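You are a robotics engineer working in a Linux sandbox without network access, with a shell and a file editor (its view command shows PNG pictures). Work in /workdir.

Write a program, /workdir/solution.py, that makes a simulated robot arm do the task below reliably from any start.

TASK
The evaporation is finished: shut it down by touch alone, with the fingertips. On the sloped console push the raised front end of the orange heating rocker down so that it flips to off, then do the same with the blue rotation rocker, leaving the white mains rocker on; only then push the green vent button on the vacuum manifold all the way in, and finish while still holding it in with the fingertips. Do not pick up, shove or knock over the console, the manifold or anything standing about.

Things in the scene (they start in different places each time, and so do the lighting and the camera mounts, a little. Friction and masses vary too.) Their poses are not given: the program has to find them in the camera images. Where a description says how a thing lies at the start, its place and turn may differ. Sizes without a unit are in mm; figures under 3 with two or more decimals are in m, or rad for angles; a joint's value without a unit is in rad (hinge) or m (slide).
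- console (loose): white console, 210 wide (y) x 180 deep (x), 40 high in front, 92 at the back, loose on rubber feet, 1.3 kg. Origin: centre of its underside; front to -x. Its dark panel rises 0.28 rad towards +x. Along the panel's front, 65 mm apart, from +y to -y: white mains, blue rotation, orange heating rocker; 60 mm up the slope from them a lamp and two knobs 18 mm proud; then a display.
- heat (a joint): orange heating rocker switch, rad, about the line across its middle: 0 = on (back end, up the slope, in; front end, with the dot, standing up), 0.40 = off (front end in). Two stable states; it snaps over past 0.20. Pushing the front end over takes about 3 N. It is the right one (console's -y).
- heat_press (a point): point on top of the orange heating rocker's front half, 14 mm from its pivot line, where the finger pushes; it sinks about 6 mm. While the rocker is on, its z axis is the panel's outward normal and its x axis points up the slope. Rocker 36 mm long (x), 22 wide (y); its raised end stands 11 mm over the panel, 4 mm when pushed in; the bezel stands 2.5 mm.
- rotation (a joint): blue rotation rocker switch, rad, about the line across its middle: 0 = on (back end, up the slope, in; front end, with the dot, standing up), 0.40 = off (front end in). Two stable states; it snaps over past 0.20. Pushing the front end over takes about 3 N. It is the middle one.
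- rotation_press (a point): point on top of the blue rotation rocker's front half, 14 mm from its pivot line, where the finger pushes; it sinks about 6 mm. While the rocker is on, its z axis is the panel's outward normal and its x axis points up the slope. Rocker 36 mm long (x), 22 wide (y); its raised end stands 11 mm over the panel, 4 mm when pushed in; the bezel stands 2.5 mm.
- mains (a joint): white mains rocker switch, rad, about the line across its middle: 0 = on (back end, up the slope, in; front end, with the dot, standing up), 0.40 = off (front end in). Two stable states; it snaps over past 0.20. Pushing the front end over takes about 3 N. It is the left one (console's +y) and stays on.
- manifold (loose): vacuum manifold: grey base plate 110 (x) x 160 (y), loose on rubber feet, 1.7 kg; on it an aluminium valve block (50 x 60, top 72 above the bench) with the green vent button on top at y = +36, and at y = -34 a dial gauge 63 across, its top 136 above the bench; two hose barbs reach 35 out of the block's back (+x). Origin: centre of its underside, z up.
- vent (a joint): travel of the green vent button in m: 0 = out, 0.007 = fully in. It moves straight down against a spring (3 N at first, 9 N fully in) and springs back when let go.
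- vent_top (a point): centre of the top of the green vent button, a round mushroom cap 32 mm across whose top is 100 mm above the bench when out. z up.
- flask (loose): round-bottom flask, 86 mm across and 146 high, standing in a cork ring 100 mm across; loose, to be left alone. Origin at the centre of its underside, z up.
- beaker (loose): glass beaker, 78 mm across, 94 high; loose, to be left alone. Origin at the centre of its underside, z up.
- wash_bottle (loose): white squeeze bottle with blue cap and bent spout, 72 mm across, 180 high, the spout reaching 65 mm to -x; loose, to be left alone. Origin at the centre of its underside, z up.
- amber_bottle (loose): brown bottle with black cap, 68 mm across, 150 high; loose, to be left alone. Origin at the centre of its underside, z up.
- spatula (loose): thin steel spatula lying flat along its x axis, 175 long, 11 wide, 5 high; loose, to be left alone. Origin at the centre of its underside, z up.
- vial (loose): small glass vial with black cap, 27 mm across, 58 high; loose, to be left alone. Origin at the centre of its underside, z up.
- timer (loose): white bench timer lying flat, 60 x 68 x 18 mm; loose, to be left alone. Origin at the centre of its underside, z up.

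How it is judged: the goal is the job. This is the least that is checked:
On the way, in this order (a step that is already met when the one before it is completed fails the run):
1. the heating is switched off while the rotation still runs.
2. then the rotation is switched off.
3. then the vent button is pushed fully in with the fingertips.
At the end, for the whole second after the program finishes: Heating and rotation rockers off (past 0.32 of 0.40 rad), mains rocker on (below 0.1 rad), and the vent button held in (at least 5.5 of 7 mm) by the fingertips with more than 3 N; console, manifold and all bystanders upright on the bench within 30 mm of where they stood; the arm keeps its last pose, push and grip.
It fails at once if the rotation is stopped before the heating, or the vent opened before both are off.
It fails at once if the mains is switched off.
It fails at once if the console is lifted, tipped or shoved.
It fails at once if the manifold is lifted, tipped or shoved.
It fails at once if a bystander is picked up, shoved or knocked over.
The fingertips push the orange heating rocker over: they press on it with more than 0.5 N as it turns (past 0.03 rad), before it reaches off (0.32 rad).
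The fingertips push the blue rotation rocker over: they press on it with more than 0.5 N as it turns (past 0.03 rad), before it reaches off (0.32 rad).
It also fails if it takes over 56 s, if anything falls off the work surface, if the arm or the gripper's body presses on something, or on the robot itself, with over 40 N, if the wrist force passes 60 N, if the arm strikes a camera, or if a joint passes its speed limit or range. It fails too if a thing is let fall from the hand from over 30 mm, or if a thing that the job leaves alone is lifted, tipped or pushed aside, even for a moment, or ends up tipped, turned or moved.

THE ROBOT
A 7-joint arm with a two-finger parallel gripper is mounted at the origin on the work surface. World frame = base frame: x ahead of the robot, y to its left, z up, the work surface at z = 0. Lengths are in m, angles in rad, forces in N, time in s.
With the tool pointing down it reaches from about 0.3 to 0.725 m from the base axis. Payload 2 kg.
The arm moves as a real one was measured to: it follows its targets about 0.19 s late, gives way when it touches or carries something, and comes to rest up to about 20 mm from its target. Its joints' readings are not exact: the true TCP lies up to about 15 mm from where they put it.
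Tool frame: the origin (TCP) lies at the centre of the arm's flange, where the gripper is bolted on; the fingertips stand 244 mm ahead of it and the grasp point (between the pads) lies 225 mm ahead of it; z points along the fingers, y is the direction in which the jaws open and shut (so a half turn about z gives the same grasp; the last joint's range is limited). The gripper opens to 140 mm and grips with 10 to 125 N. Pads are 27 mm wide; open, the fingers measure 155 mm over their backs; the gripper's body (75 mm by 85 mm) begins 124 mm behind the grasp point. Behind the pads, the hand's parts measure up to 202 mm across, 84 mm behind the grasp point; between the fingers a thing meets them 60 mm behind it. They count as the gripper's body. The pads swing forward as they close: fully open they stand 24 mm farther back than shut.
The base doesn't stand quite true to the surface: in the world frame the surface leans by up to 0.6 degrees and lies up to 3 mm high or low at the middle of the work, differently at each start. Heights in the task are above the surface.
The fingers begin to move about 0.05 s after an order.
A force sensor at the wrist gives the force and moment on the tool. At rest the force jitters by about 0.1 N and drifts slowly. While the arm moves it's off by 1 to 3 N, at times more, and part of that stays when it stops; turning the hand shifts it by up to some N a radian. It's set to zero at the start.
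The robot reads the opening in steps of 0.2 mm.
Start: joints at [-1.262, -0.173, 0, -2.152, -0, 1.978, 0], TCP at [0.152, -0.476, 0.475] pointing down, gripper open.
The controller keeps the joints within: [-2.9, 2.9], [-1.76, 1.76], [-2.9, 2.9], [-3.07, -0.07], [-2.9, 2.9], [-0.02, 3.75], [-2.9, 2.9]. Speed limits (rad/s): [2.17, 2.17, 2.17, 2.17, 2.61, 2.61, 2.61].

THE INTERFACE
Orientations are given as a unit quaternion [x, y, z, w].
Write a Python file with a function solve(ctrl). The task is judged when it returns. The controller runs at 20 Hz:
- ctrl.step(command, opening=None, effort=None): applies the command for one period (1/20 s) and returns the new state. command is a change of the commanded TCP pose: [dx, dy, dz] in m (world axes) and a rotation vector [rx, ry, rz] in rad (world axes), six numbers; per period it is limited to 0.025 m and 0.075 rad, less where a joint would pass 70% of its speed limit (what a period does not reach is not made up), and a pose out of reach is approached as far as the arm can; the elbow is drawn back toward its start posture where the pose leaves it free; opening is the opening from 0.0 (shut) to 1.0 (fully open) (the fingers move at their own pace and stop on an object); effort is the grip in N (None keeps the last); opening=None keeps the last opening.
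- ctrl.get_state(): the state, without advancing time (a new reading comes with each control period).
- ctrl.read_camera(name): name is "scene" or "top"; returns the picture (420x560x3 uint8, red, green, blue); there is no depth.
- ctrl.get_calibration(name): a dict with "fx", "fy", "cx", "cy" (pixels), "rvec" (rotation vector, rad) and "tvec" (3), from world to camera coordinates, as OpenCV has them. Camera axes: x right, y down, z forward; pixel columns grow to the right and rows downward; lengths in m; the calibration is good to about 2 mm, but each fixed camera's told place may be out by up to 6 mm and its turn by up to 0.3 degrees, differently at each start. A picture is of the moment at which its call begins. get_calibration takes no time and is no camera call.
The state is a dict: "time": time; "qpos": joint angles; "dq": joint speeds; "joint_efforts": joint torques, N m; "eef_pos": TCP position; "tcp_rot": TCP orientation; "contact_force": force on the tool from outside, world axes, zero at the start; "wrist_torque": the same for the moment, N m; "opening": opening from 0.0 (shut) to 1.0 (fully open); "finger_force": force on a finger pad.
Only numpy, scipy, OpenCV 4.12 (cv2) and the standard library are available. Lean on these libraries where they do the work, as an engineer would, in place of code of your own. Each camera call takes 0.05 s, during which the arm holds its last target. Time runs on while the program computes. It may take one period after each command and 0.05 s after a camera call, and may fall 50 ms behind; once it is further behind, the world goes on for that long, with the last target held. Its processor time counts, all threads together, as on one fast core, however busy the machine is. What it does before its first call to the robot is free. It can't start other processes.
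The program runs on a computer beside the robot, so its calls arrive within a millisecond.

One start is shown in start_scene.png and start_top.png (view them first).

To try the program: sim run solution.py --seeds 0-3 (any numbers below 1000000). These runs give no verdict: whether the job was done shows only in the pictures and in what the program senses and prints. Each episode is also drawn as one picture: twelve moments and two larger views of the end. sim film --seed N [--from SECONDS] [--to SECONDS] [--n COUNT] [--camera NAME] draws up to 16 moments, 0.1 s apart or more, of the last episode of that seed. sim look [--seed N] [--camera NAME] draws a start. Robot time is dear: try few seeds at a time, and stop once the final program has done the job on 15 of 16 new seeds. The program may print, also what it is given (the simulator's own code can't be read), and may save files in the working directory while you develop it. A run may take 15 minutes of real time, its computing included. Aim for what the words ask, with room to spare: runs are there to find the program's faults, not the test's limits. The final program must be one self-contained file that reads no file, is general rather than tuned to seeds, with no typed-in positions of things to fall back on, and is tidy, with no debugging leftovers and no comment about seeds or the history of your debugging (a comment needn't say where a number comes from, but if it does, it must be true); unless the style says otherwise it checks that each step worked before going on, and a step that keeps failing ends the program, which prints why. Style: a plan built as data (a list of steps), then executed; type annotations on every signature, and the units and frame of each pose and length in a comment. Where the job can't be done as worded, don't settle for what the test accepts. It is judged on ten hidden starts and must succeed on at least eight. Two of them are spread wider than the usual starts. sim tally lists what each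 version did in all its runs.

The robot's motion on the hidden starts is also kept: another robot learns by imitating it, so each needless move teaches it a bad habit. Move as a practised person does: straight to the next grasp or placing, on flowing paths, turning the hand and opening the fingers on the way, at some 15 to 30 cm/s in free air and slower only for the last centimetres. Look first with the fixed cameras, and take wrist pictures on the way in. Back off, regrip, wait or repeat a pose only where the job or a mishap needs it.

View /workdir/start_scene.png

View /workdir/start_top.png

```bash
cd /workdir; ls -la; sim --help; sim run --help; sim look --help; sim film --help; nproc; python3 -V
```

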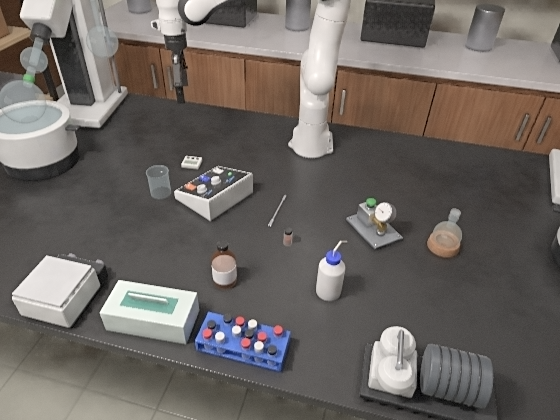

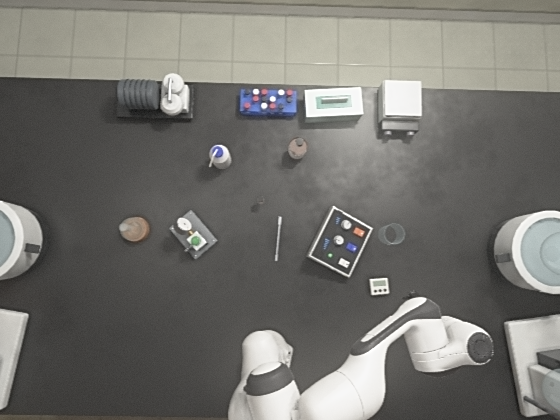

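```text
total 628
drwxr-xr-x  3 agent agent   4096 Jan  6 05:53 .
drwxr-xr-x 23 root  root    4096 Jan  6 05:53 ..
drwxr-xr-x  2 agent agent   4096 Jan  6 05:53 pics
-rw-r--r--  1 agent agent 323823 Jan  1  1970 start_scene.png
-rw-r--r--  1 agent agent 301180 Jan  1  1970 start_top.png
usage: sim [-h] {run,look,film,tally} ...

positional arguments:
  {run,look,film,tally}

options:
  -h, --help            show this help message and exit
usage: sim run [-h] [--seeds SEEDS] [--film] program

positional arguments:
  program

options:
  -h, --help     show this help message and exit
  --seeds SEEDS
  --film
usage: sim look [-h] [--seed SEED] [--camera CAMERA]

options:
  -h, --help       show this help message and exit
  --seed SEED
  --camera CAMERA
usage: sim film [-h] [--seed SEED] [--from START] [--to STOP] [--n N]
                [--camera CAMERA]

options:
  -h, --help       show this help message and exit
  --seed SEED
  --from START
  --to STOP
  --n N
  --camera CAMERA
4
Python 3.13.15
```

```bash
cd /workdir; mkdir -p dev data; cat > dev/grab.py <<'E'
import numpy as np, pickle, os, time
def solve(ctrl):
    d={}
    for n in ("scene","top"):
        d[n]=[ctrl.read_camera(n) for _ in range(2)]; d[n+"_cal"]=ctrl.get_calibration(n)
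    d["state"]=ctrl.get_state()
    k=len(os.listdir("/workdir/data"))
    pickle.dump(d,open(f"/workdir/data/g{time.time():.3f}.pkl","wb"))
    print(d["scene_cal"],d["top_cal"],d["state"])
E
time sim run dev/grab.py --seeds 0-1; ls data pics; sim tally
```

```text
seed 0: ran (1.5 s)
  peaks (forces smoothed over 0.04 s; joint_speed as a share of its limit): {'wrist_N': 0.08, 'joint_speed': 0.0}
  printed:
    {'fx': 449.33595018438166, 'fy': 449.33595018438166, 'cx': 272.53147832513406, 'cy': 209.8570498254994, 'rvec': array([ 1.5360916 ,  1.93316139, -0.85831999]), 'tvec': array([ 0.11399867, -0.27175843,  1.85317242])} {'fx': 404.35513306414765, 'fy': 404.35513306414765, 'cx': 276.85090590177145, 'cy': 206.52376260963365, 'rvec': array([ 2.14164232, -2.15805372,  0.14054818]), 'tvec': array([-0.01384158,  0.5400859 ,  1.49932229])} {'time': 0.2, 'qpos': array([-1.26198961e+00, -1.70610632e-01, -2.29515722e-06, -2.15260619e+00,
           -7.49208914e-06,  1.97841527e+00, -6.78243809e-06]), 'dq': array([ 0.00213314, -0.00199218,  0.00247837, -0.00040969, -0.00215517,
            0.00105636, -0.00035476]), 'joint_efforts': array([ -0.03446605, -26.0948935 ,  -0.23368049,  24.2145645 ,
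             0.64290258,   2.65109361,  -0.02855104]), 'eef_pos': array([ 0.15203038, -0.47657136,  0.47327366]), 'tcp_rot': array([ 0.80744195, -0.58994432, -0.00144734, -0.00105348]), 'contact_force': array([-0.17912774, -0.08027854, -0.18923076]), 'wrist_torque': array([-0.00093697, -0.00474091,  0.00850073]), 'finger_force': 0.0, 'opening': 0.9999428571428571}
seed 1: ran (1.5 s)
  peaks (forces smoothed over 0.04 s; joint_speed as a share of its limit): {'wrist_N': 0.06, 'joint_speed': 0.0}
  printed:
    {'fx': 449.33595018438166, 'fy': 449.33595018438166, 'cx': 272.53147832513406, 'cy': 209.8570498254994, 'rvec': array([ 1.54815998,  1.89206647, -0.87134894]), 'tvec': array([ 0.09771523, -0.27340983,  1.83447767])} {'fx': 404.35513306414765, 'fy': 404.35513306414765, 'cx': 276.85090590177145, 'cy': 206.52376260963365, 'rvec': array([ 2.13013143, -2.17435303,  0.1410584 ]), 'tvec': array([0.00740748, 0.53357188, 1.52170314])} {'time': 0.2, 'qpos': array([-1.26200022e+00, -1.70599928e-01, -3.66373972e-06, -2.15260840e+00,
           -5.38180702e-07,  1.97841530e+00,  4.08828372e-06]), 'dq': array([-0.00066895,  0.00044948, -0.00087426, -0.00297151, -0.00015296,
            0.00220539,  0.00036095]), 'joint_efforts': array([  0.20386579, -26.20703411,   0.08749655,  24.20632032,
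             0.63262857,   2.64289745,  -0.04018344]), 'eef_pos': array([ 0.1520254 , -0.4765741 ,  0.47326727]), 'tcp_rot': array([ 0.80743438, -0.58995465, -0.00145059, -0.00105995]), 'contact_force': array([-0.10008431, -0.0613867 , -0.12621416]), 'wrist_torque': array([-0.0008631 , -0.00286931,  0.00055196]), 'finger_force': 0.0, 'opening': 0.9999428571428571}
2 run
data:
g1799214817.581.pkl
g1799214817.810.pkl

pics:
version 1, dev/grab.py: 2 runs, on seeds 0-1; peak wrist force 0 N, highest fall 0 mm, largest shift of a thing to be left alone 0 mm
The program as it stands hasn't run.

real	0m13.621s
user	0m0.039s
sys	0m0.004s
```

```bash
cd /workdir; sed -i '/print(/d' dev/grab.py; sim run dev/grab.py --seeds 2-15 | grep -c ran; cd data; i=0; for f in $(ls g*.pkl); do echo $f; done; cd ..; sim look --seed 3 --camera top; ls pics; python3 -c "import cv2, scipy; print(cv2.__version__, scipy.__version__)"; python3 -c "import matplotlib; print('mpl')"
```

```text
14
g1799214817.581.pkl
g1799214817.810.pkl
g1799214842.855.pkl
g1799214843.792.pkl
g1799214843.932.pkl
g1799214844.359.pkl
g1799214855.901.pkl
g1799214856.080.pkl
g1799214856.863.pkl
g1799214858.515.pkl
g1799214865.426.pkl
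g1799214865.883.pkl
g1799214867.340.pkl
g1799214869.822.pkl
g1799214876.385.pkl
g1799214876.911.pkl
picture: /workdir/pics/look_1.png
look_1.png
4.12.0 1.16.1
Traceback (most recent call last):
  File "<string>", line 1, in <module>
    import matplotlib; print('mpl')
    ^^^^^^^^^^^^^^^^^
ModuleNotFoundError: No module named 'matplotlib'
```

```bash
cd /workdir; cat > dev/mont.py <<'E'
import pickle,glob,cv2,numpy as np
D=[pickle.load(open(f,'rb')) for f in sorted(glob.glob('data/g*.pkl'))]
for n,(r,c) in (("top",(slice(110,350),slice(90,470))),("scene",(slice(110,350),slice(110,490)))):
    t=[d[n][0][r,c,::-1] for d in D]
    cv2.imwrite(f'pics/m_{n}.png',np.vstack([np.hstack(t[i:i+4]) for i in range(0,16,4)]))
d=D[0]
print(np.abs(d['top'][0].astype(float)-d['top'][1]).mean())
for d in D[:5]:
  for n in('top','scene'):
    c=d[n+'_cal'];R=cv2.Rodrigues(c['rvec'])[0];print(n,(-R.T@c['tvec']).round(3),R[2].round(3))
d=D[0]
a=cv2.resize(d['top'][0][195:285,295:385,::-1],None,fx=8,fy=8,interpolation=cv2.INTER_CUBIC)
b=cv2.resize(d['scene'][0][145:235,170:260,::-1],None,fx=8,fy=8,interpolation=cv2.INTER_CUBIC)
e=cv2.resize(d['top'][0][190:280,150:240,::-1],None,fx=8,fy=8,interpolation=cv2.INTER_CUBIC)
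f=cv2.resize(d['scene'][0][175:265,330:420,::-1],None,fx=8,fy=8,interpolation=cv2.INTER_CUBIC)
cv2.imwrite('pics/z.png',np.vstack([np.hstack([a,b]),np.hstack([e,f])]))
E
python3 dev/mont.py
```

View /workdir/pics/m_top.png

View /workdir/pics/m_scene.png

View /workdir/pics/z.png

```text
2.0585232426303857
top [ 0.328 -0.004  1.579] [ 0.132 -0.    -0.991]
scene [1.568 0.204 0.975] [-0.75  -0.144 -0.645]
top [ 0.334 -0.023  1.558] [ 0.134  0.004 -0.991]
scene [1.557 0.222 1.024] [-0.732 -0.157 -0.663]
top [ 0.327 -0.007  1.566] [ 0.13  -0.006 -0.991]
scene [1.563 0.206 1.008] [-0.736 -0.16  -0.658]
top [ 0.327 -0.014  1.582] [ 0.138  0.013 -0.99 ]
scene [1.578 0.245 1.004] [-0.752 -0.164 -0.639]
top [3.240e-01 1.000e-03 1.583e+00] [ 0.14  -0.012 -0.99 ]
scene [1.573 0.228 1.008] [-0.733 -0.171 -0.659]
```

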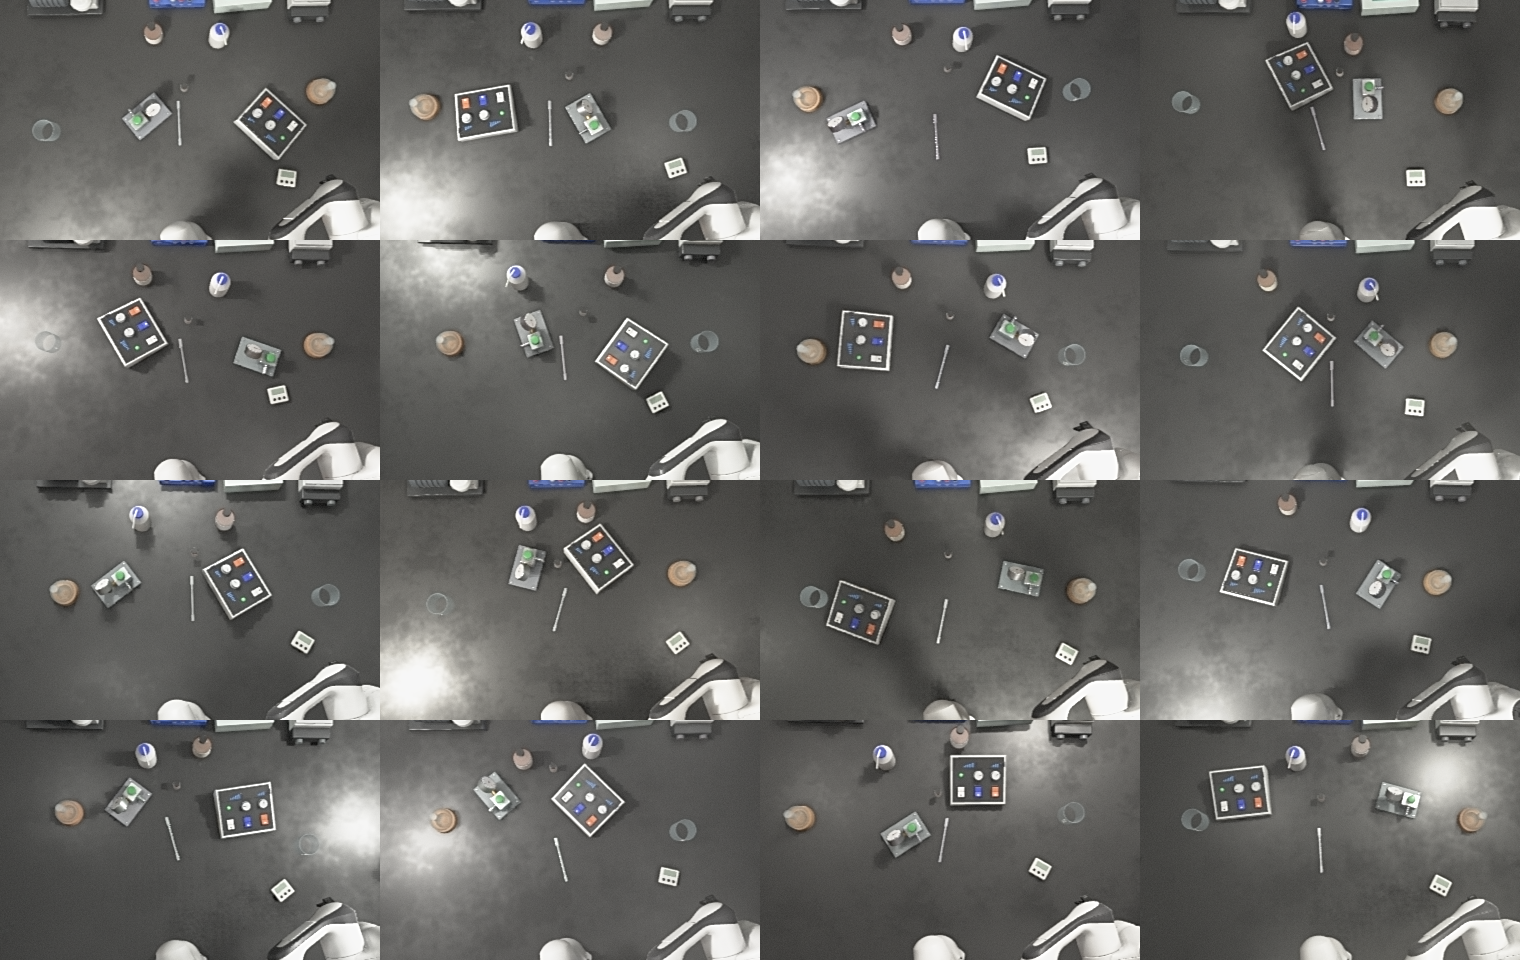

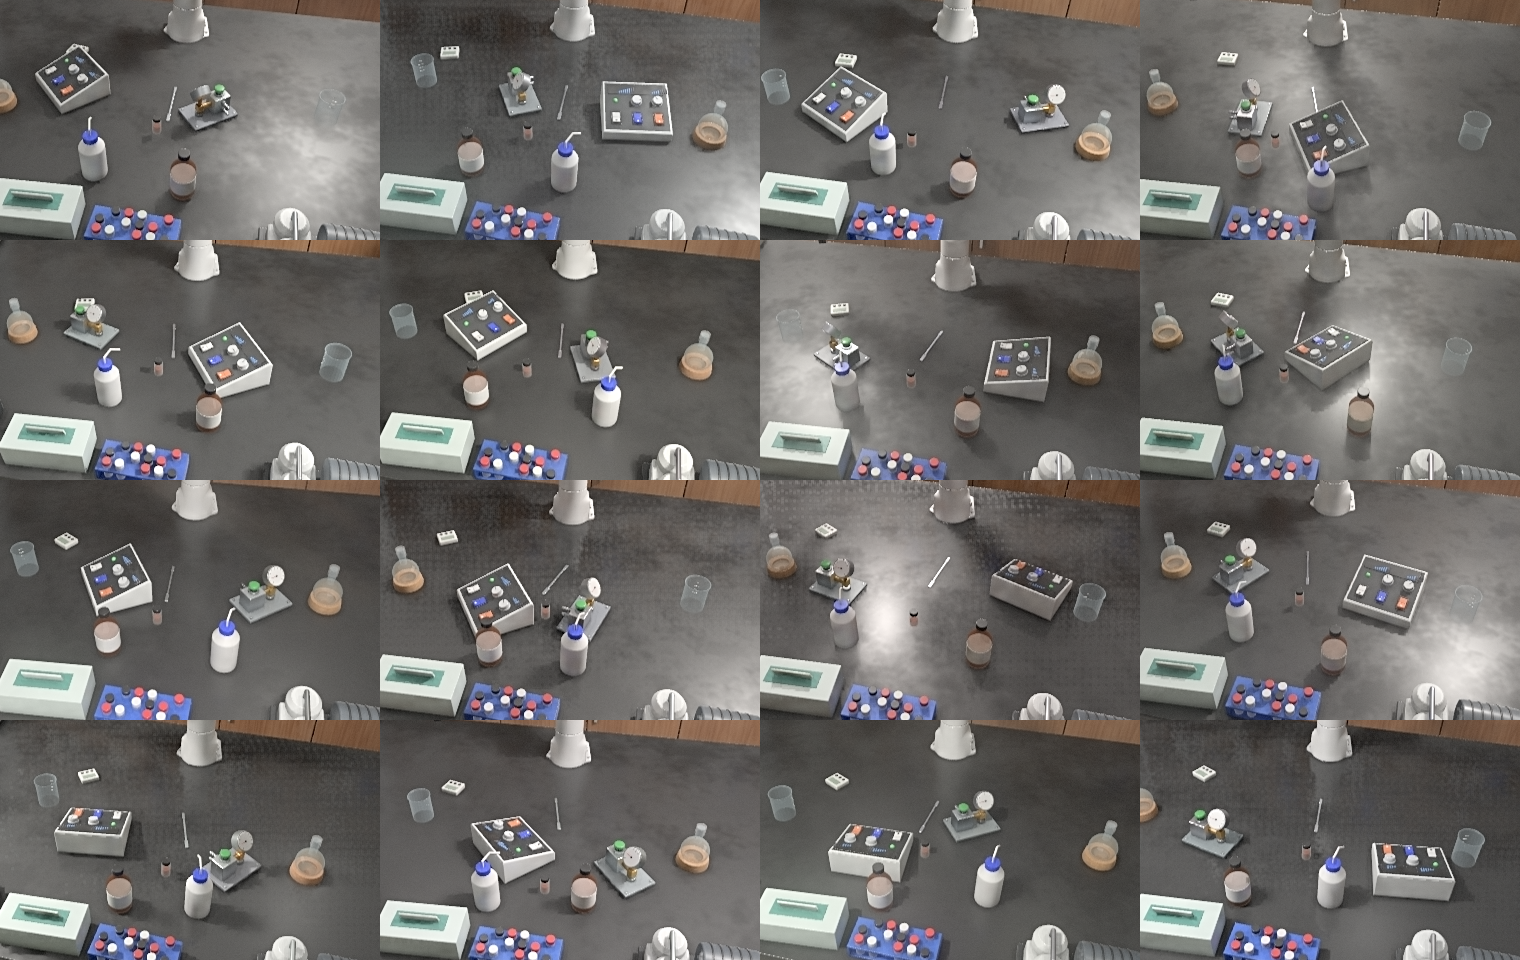

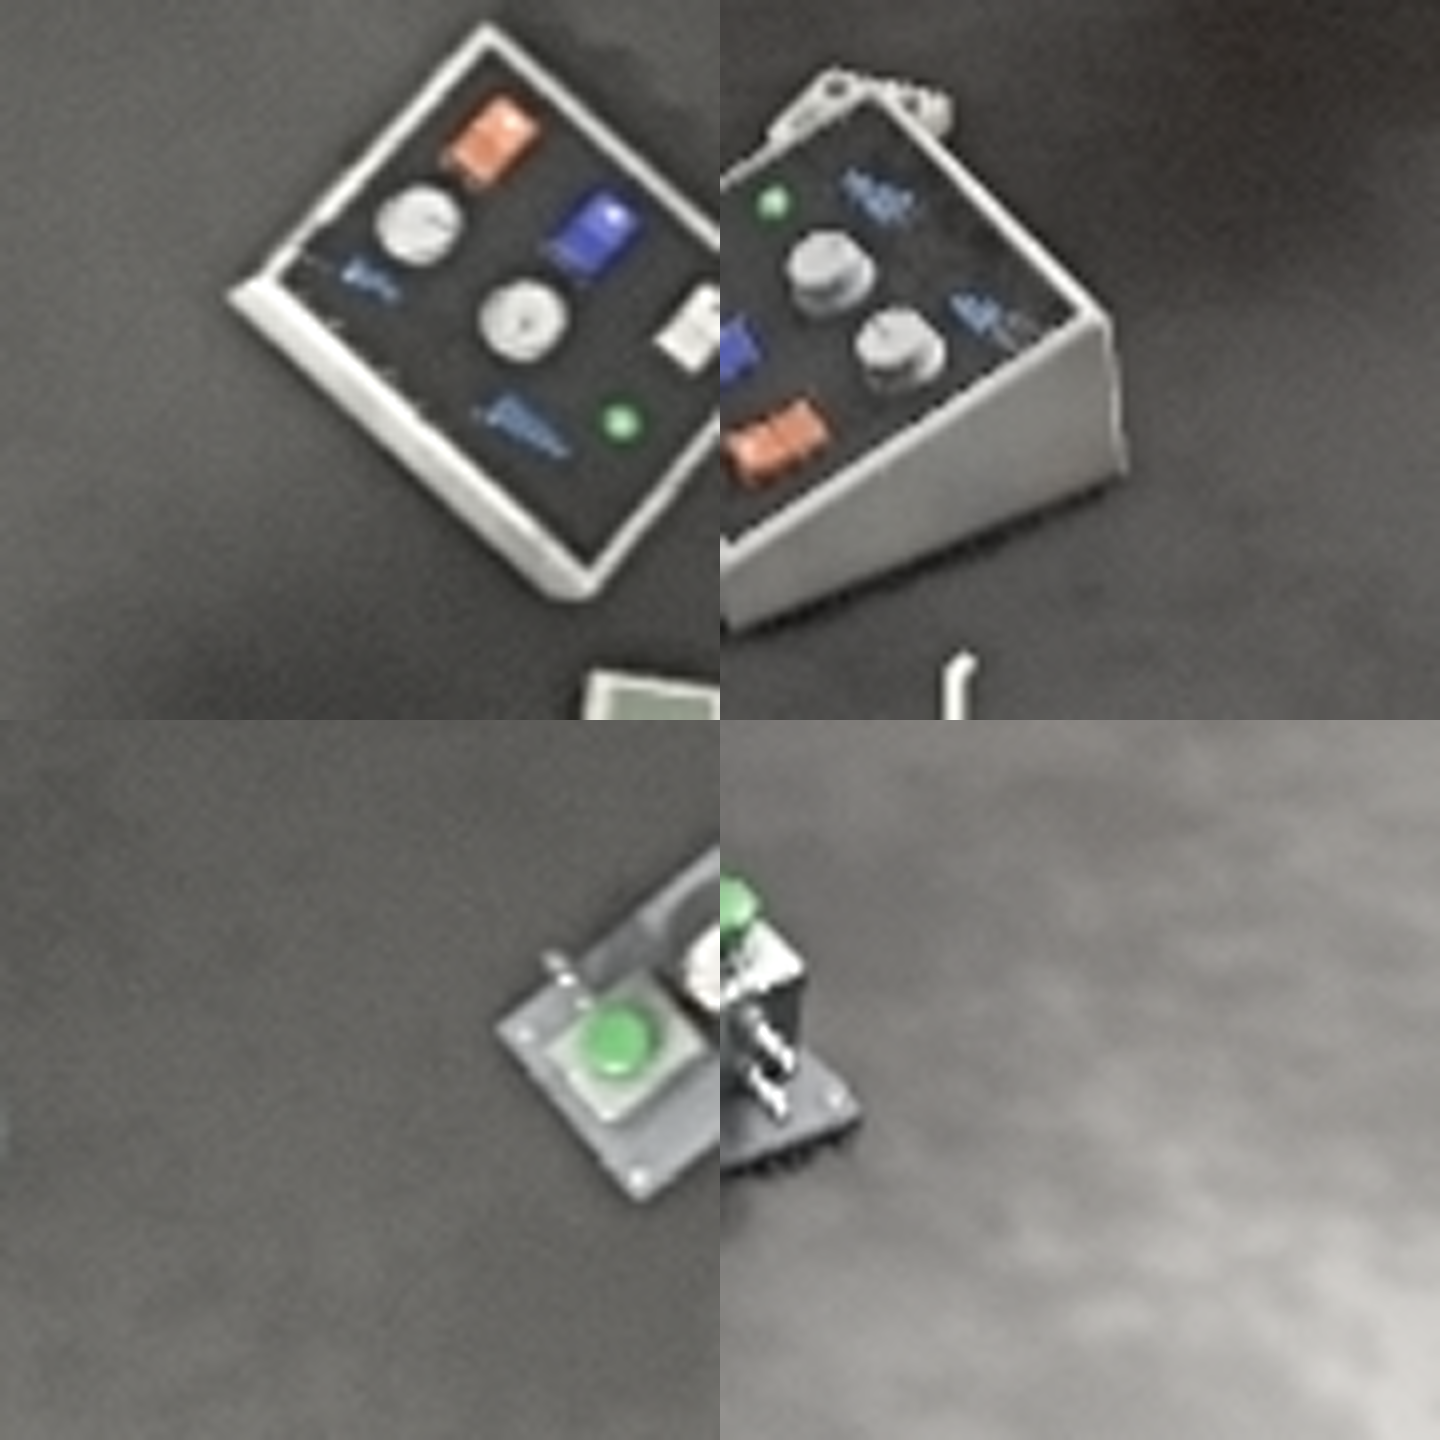

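```bash
cd /workdir; cat > dev/p1.py <<'E'
import pickle,glob,cv2,numpy as np
D=[pickle.load(open(f,'rb')) for f in sorted(glob.glob('data/g*.pkl'))]
class Cam:
    def __init__(s,c):
        s.R=cv2.Rodrigues(c['rvec'])[0];s.t=c['tvec'];s.K=np.array([[c['fx'],0,c['cx']],[0,c['fy'],c['cy']],[0,0,1]]);s.o=-s.R.T@s.t
    def proj(s,P):
        q=(P@s.R.T+s.t)@s.K.T;return q[...,:2]/q[...,2:]
    def back(s,uv,z):
        d=s.R.T@np.linalg.solve(s.K,[uv[0],uv[1],1]);return s.o+d*(z-s.o[2])/d[2]
def blobs(sc,thr):
    n,l,st,ce=cv2.connectedComponentsWithStats((sc>thr).astype(np.uint8))
    out=[]
    for i in range(1,n):
        if st[i,4]<6: continue
        ys,xs=np.nonzero(l==i);w=np.minimum(sc[ys,xs]-thr*.7,1.0*thr)
        out.append((np.array([xs@w,ys@w])/w.sum(),st[i,4],sc[ys,xs].max()))
    return out
def console(im,cam):
    f=im.astype(np.float32);r,g,b=f[...,0],f[...,1],f[...,2]
    O=blobs(r-g,30);B=blobs(b-np.maximum(r,g),25)
    best=[]
    for o in O:
        for bb in B:
            po=cam.back(o[0],.06);pb=cam.back(bb[0],.06)
            if abs(np.linalg.norm(po-pb)-.065)<.008 and o[1]<110 and 15<bb[1]<110 and o[1]>12 and po[0]<.78 and po[0]>.2: best.append((po,pb,o[1:],bb[1:]))
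    return best
if __name__=="__main__":
  T=[];
  for k,d in enumerate(D):
    res={}
    for n in('top','scene'):
        cam=Cam(d[n+'_cal']);res[n]=console(d[n][0],cam)
    po,pb,a,b=res['top'][0]
    y=(pb-po)/np.linalg.norm(pb-po);x=np.cross(y,[0,0,1])
    print(k,len(res['top']),len(res['scene']),po.round(3),'r %.3f yaw %.0f'%(np.hypot(*po[:2]),np.degrees(np.arctan2(x[1],x[0]))),round(np.linalg.norm(pb-po),4),a,b,[((s[0]+s[1]-po-pb)*500).round(1)[:2] for s in res['scene']])
    u=x*np.cos(.28)+np.array([0,0,np.sin(.28)]);nn=np.cross(u,y)
    A,Bq=np.meshgrid(np.arange(160,-60,-1)*1e-3,np.arange(120,-120,-1)*1e-3,indexing='ij')
    P=pb-nn*.0075+A[...,None]*u+Bq[...,None]*y
    cam=Cam(d['top_cal']);uv=cam.proj(P).astype(np.float32)
    T.append(cv2.remap(np.mean(d['top'],0).astype(np.float32),uv[...,0],uv[...,1],cv2.INTER_CUBIC)[...,::-1])
  m=np.vstack([np.hstack(T[i:i+4]) for i in range(0,16,4)])
  cv2.imwrite('pics/z.png',np.hstack([m,cv2.resize(np.mean(T,0),None,fx=4,fy=4)]).clip(0,255).astype(np.uint8))
E
python3 dev/p1.py
```

View /workdir/pics/z.png

```text
0 1 1 [ 0.502 -0.302  0.06 ] r 0.586 yaw 136 0.065 (np.int32(72), np.float32(73.0)) (np.int32(90), np.float32(87.0)) [array([ 14.9, -10.5])]
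1 1 1 [0.514 0.361 0.06 ] r 0.628 yaw -169 0.0651 (np.int32(76), np.float32(74.0)) (np.int32(100), np.float32(103.0)) [array([-21.8,   0.6])]
2 1 0 [ 0.629 -0.225  0.06 ] r 0.668 yaw 153 0.0646 (np.int32(75), np.float32(79.0)) (np.int32(96), np.float32(99.0)) []
3 1 1 [0.702 0.107 0.06 ] r 0.711 yaw 119 0.0649 (np.int32(57), np.float32(64.0)) (np.int32(70), np.float32(66.0)) [array([-7.1, -7.4])]
4 1 0 [0.635 0.186 0.06 ] r 0.662 yaw 122 0.0651 (np.int32(75), np.float32(75.0)) (np.int32(94), np.float32(99.0)) []
5 1 1 [ 0.432 -0.163  0.06 ] r 0.461 yaw -125 0.0647 (np.int32(71), np.float32(69.0)) (np.int32(92), np.float32(95.0)) [array([11.3,  8.4])]
6 1 1 [0.573 0.233 0.06 ] r 0.619 yaw 88 0.0651 (np.int32(75), np.float32(76.0)) (np.int32(91), np.float32(86.0)) [array([13.4,  2.1])]
7 1 1 [0.537 0.009 0.06 ] r 0.537 yaw 52 0.065 (np.int32(71), np.float32(71.0)) (np.int32(85), np.float32(85.0)) [array([5.1, 0.2])]
8 1 1 [ 0.596 -0.185  0.06 ] r 0.624 yaw 122 0.0646 (np.int32(71), np.float32(75.0)) (np.int32(93), np.float32(100.0)) [array([-9.2,  5.6])]
9 1 0 [ 0.696 -0.132  0.06 ] r 0.708 yaw 127 0.065 (np.int32(73), np.float32(76.0)) (np.int32(86), np.float32(92.0)) []
10 1 1 [0.334 0.291 0.06 ] r 0.443 yaw -21 0.065 (np.int32(61), np.float32(61.0)) (np.int32(72), np.float32(65.0)) [array([ 8.7, -1.7])]
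11 1 1 [0.565 0.312 0.06 ] r 0.645 yaw 168 0.065 (np.int32(70), np.float32(72.0)) (np.int32(93), np.float32(93.0)) [array([2.7, 5.8])]
12 1 1 [ 0.526 -0.304  0.06 ] r 0.608 yaw 9 0.0655 (np.int32(75), np.float32(75.0)) (np.int32(95), np.float32(98.0)) [array([ 3.8, -2.1])]
13 1 1 [ 0.524 -0.094  0.06 ] r 0.532 yaw -45 0.065 (np.int32(74), np.float32(73.0)) (np.int32(91), np.float32(91.0)) [array([-8.1, -0.7])]
14 1 1 [ 0.616 -0.193  0.06 ] r 0.645 yaw 2 0.0645 (np.int32(72), np.float32(75.0)) (np.int32(90), np.float32(95.0)) [array([2.8, 0.6])]
15 1 1 [0.573 0.273 0.06 ] r 0.635 yaw 7 0.0648 (np.int32(71), np.float32(74.0)) (np.int32(85), np.float32(81.0)) [array([ 4.7, -1.5])]
```

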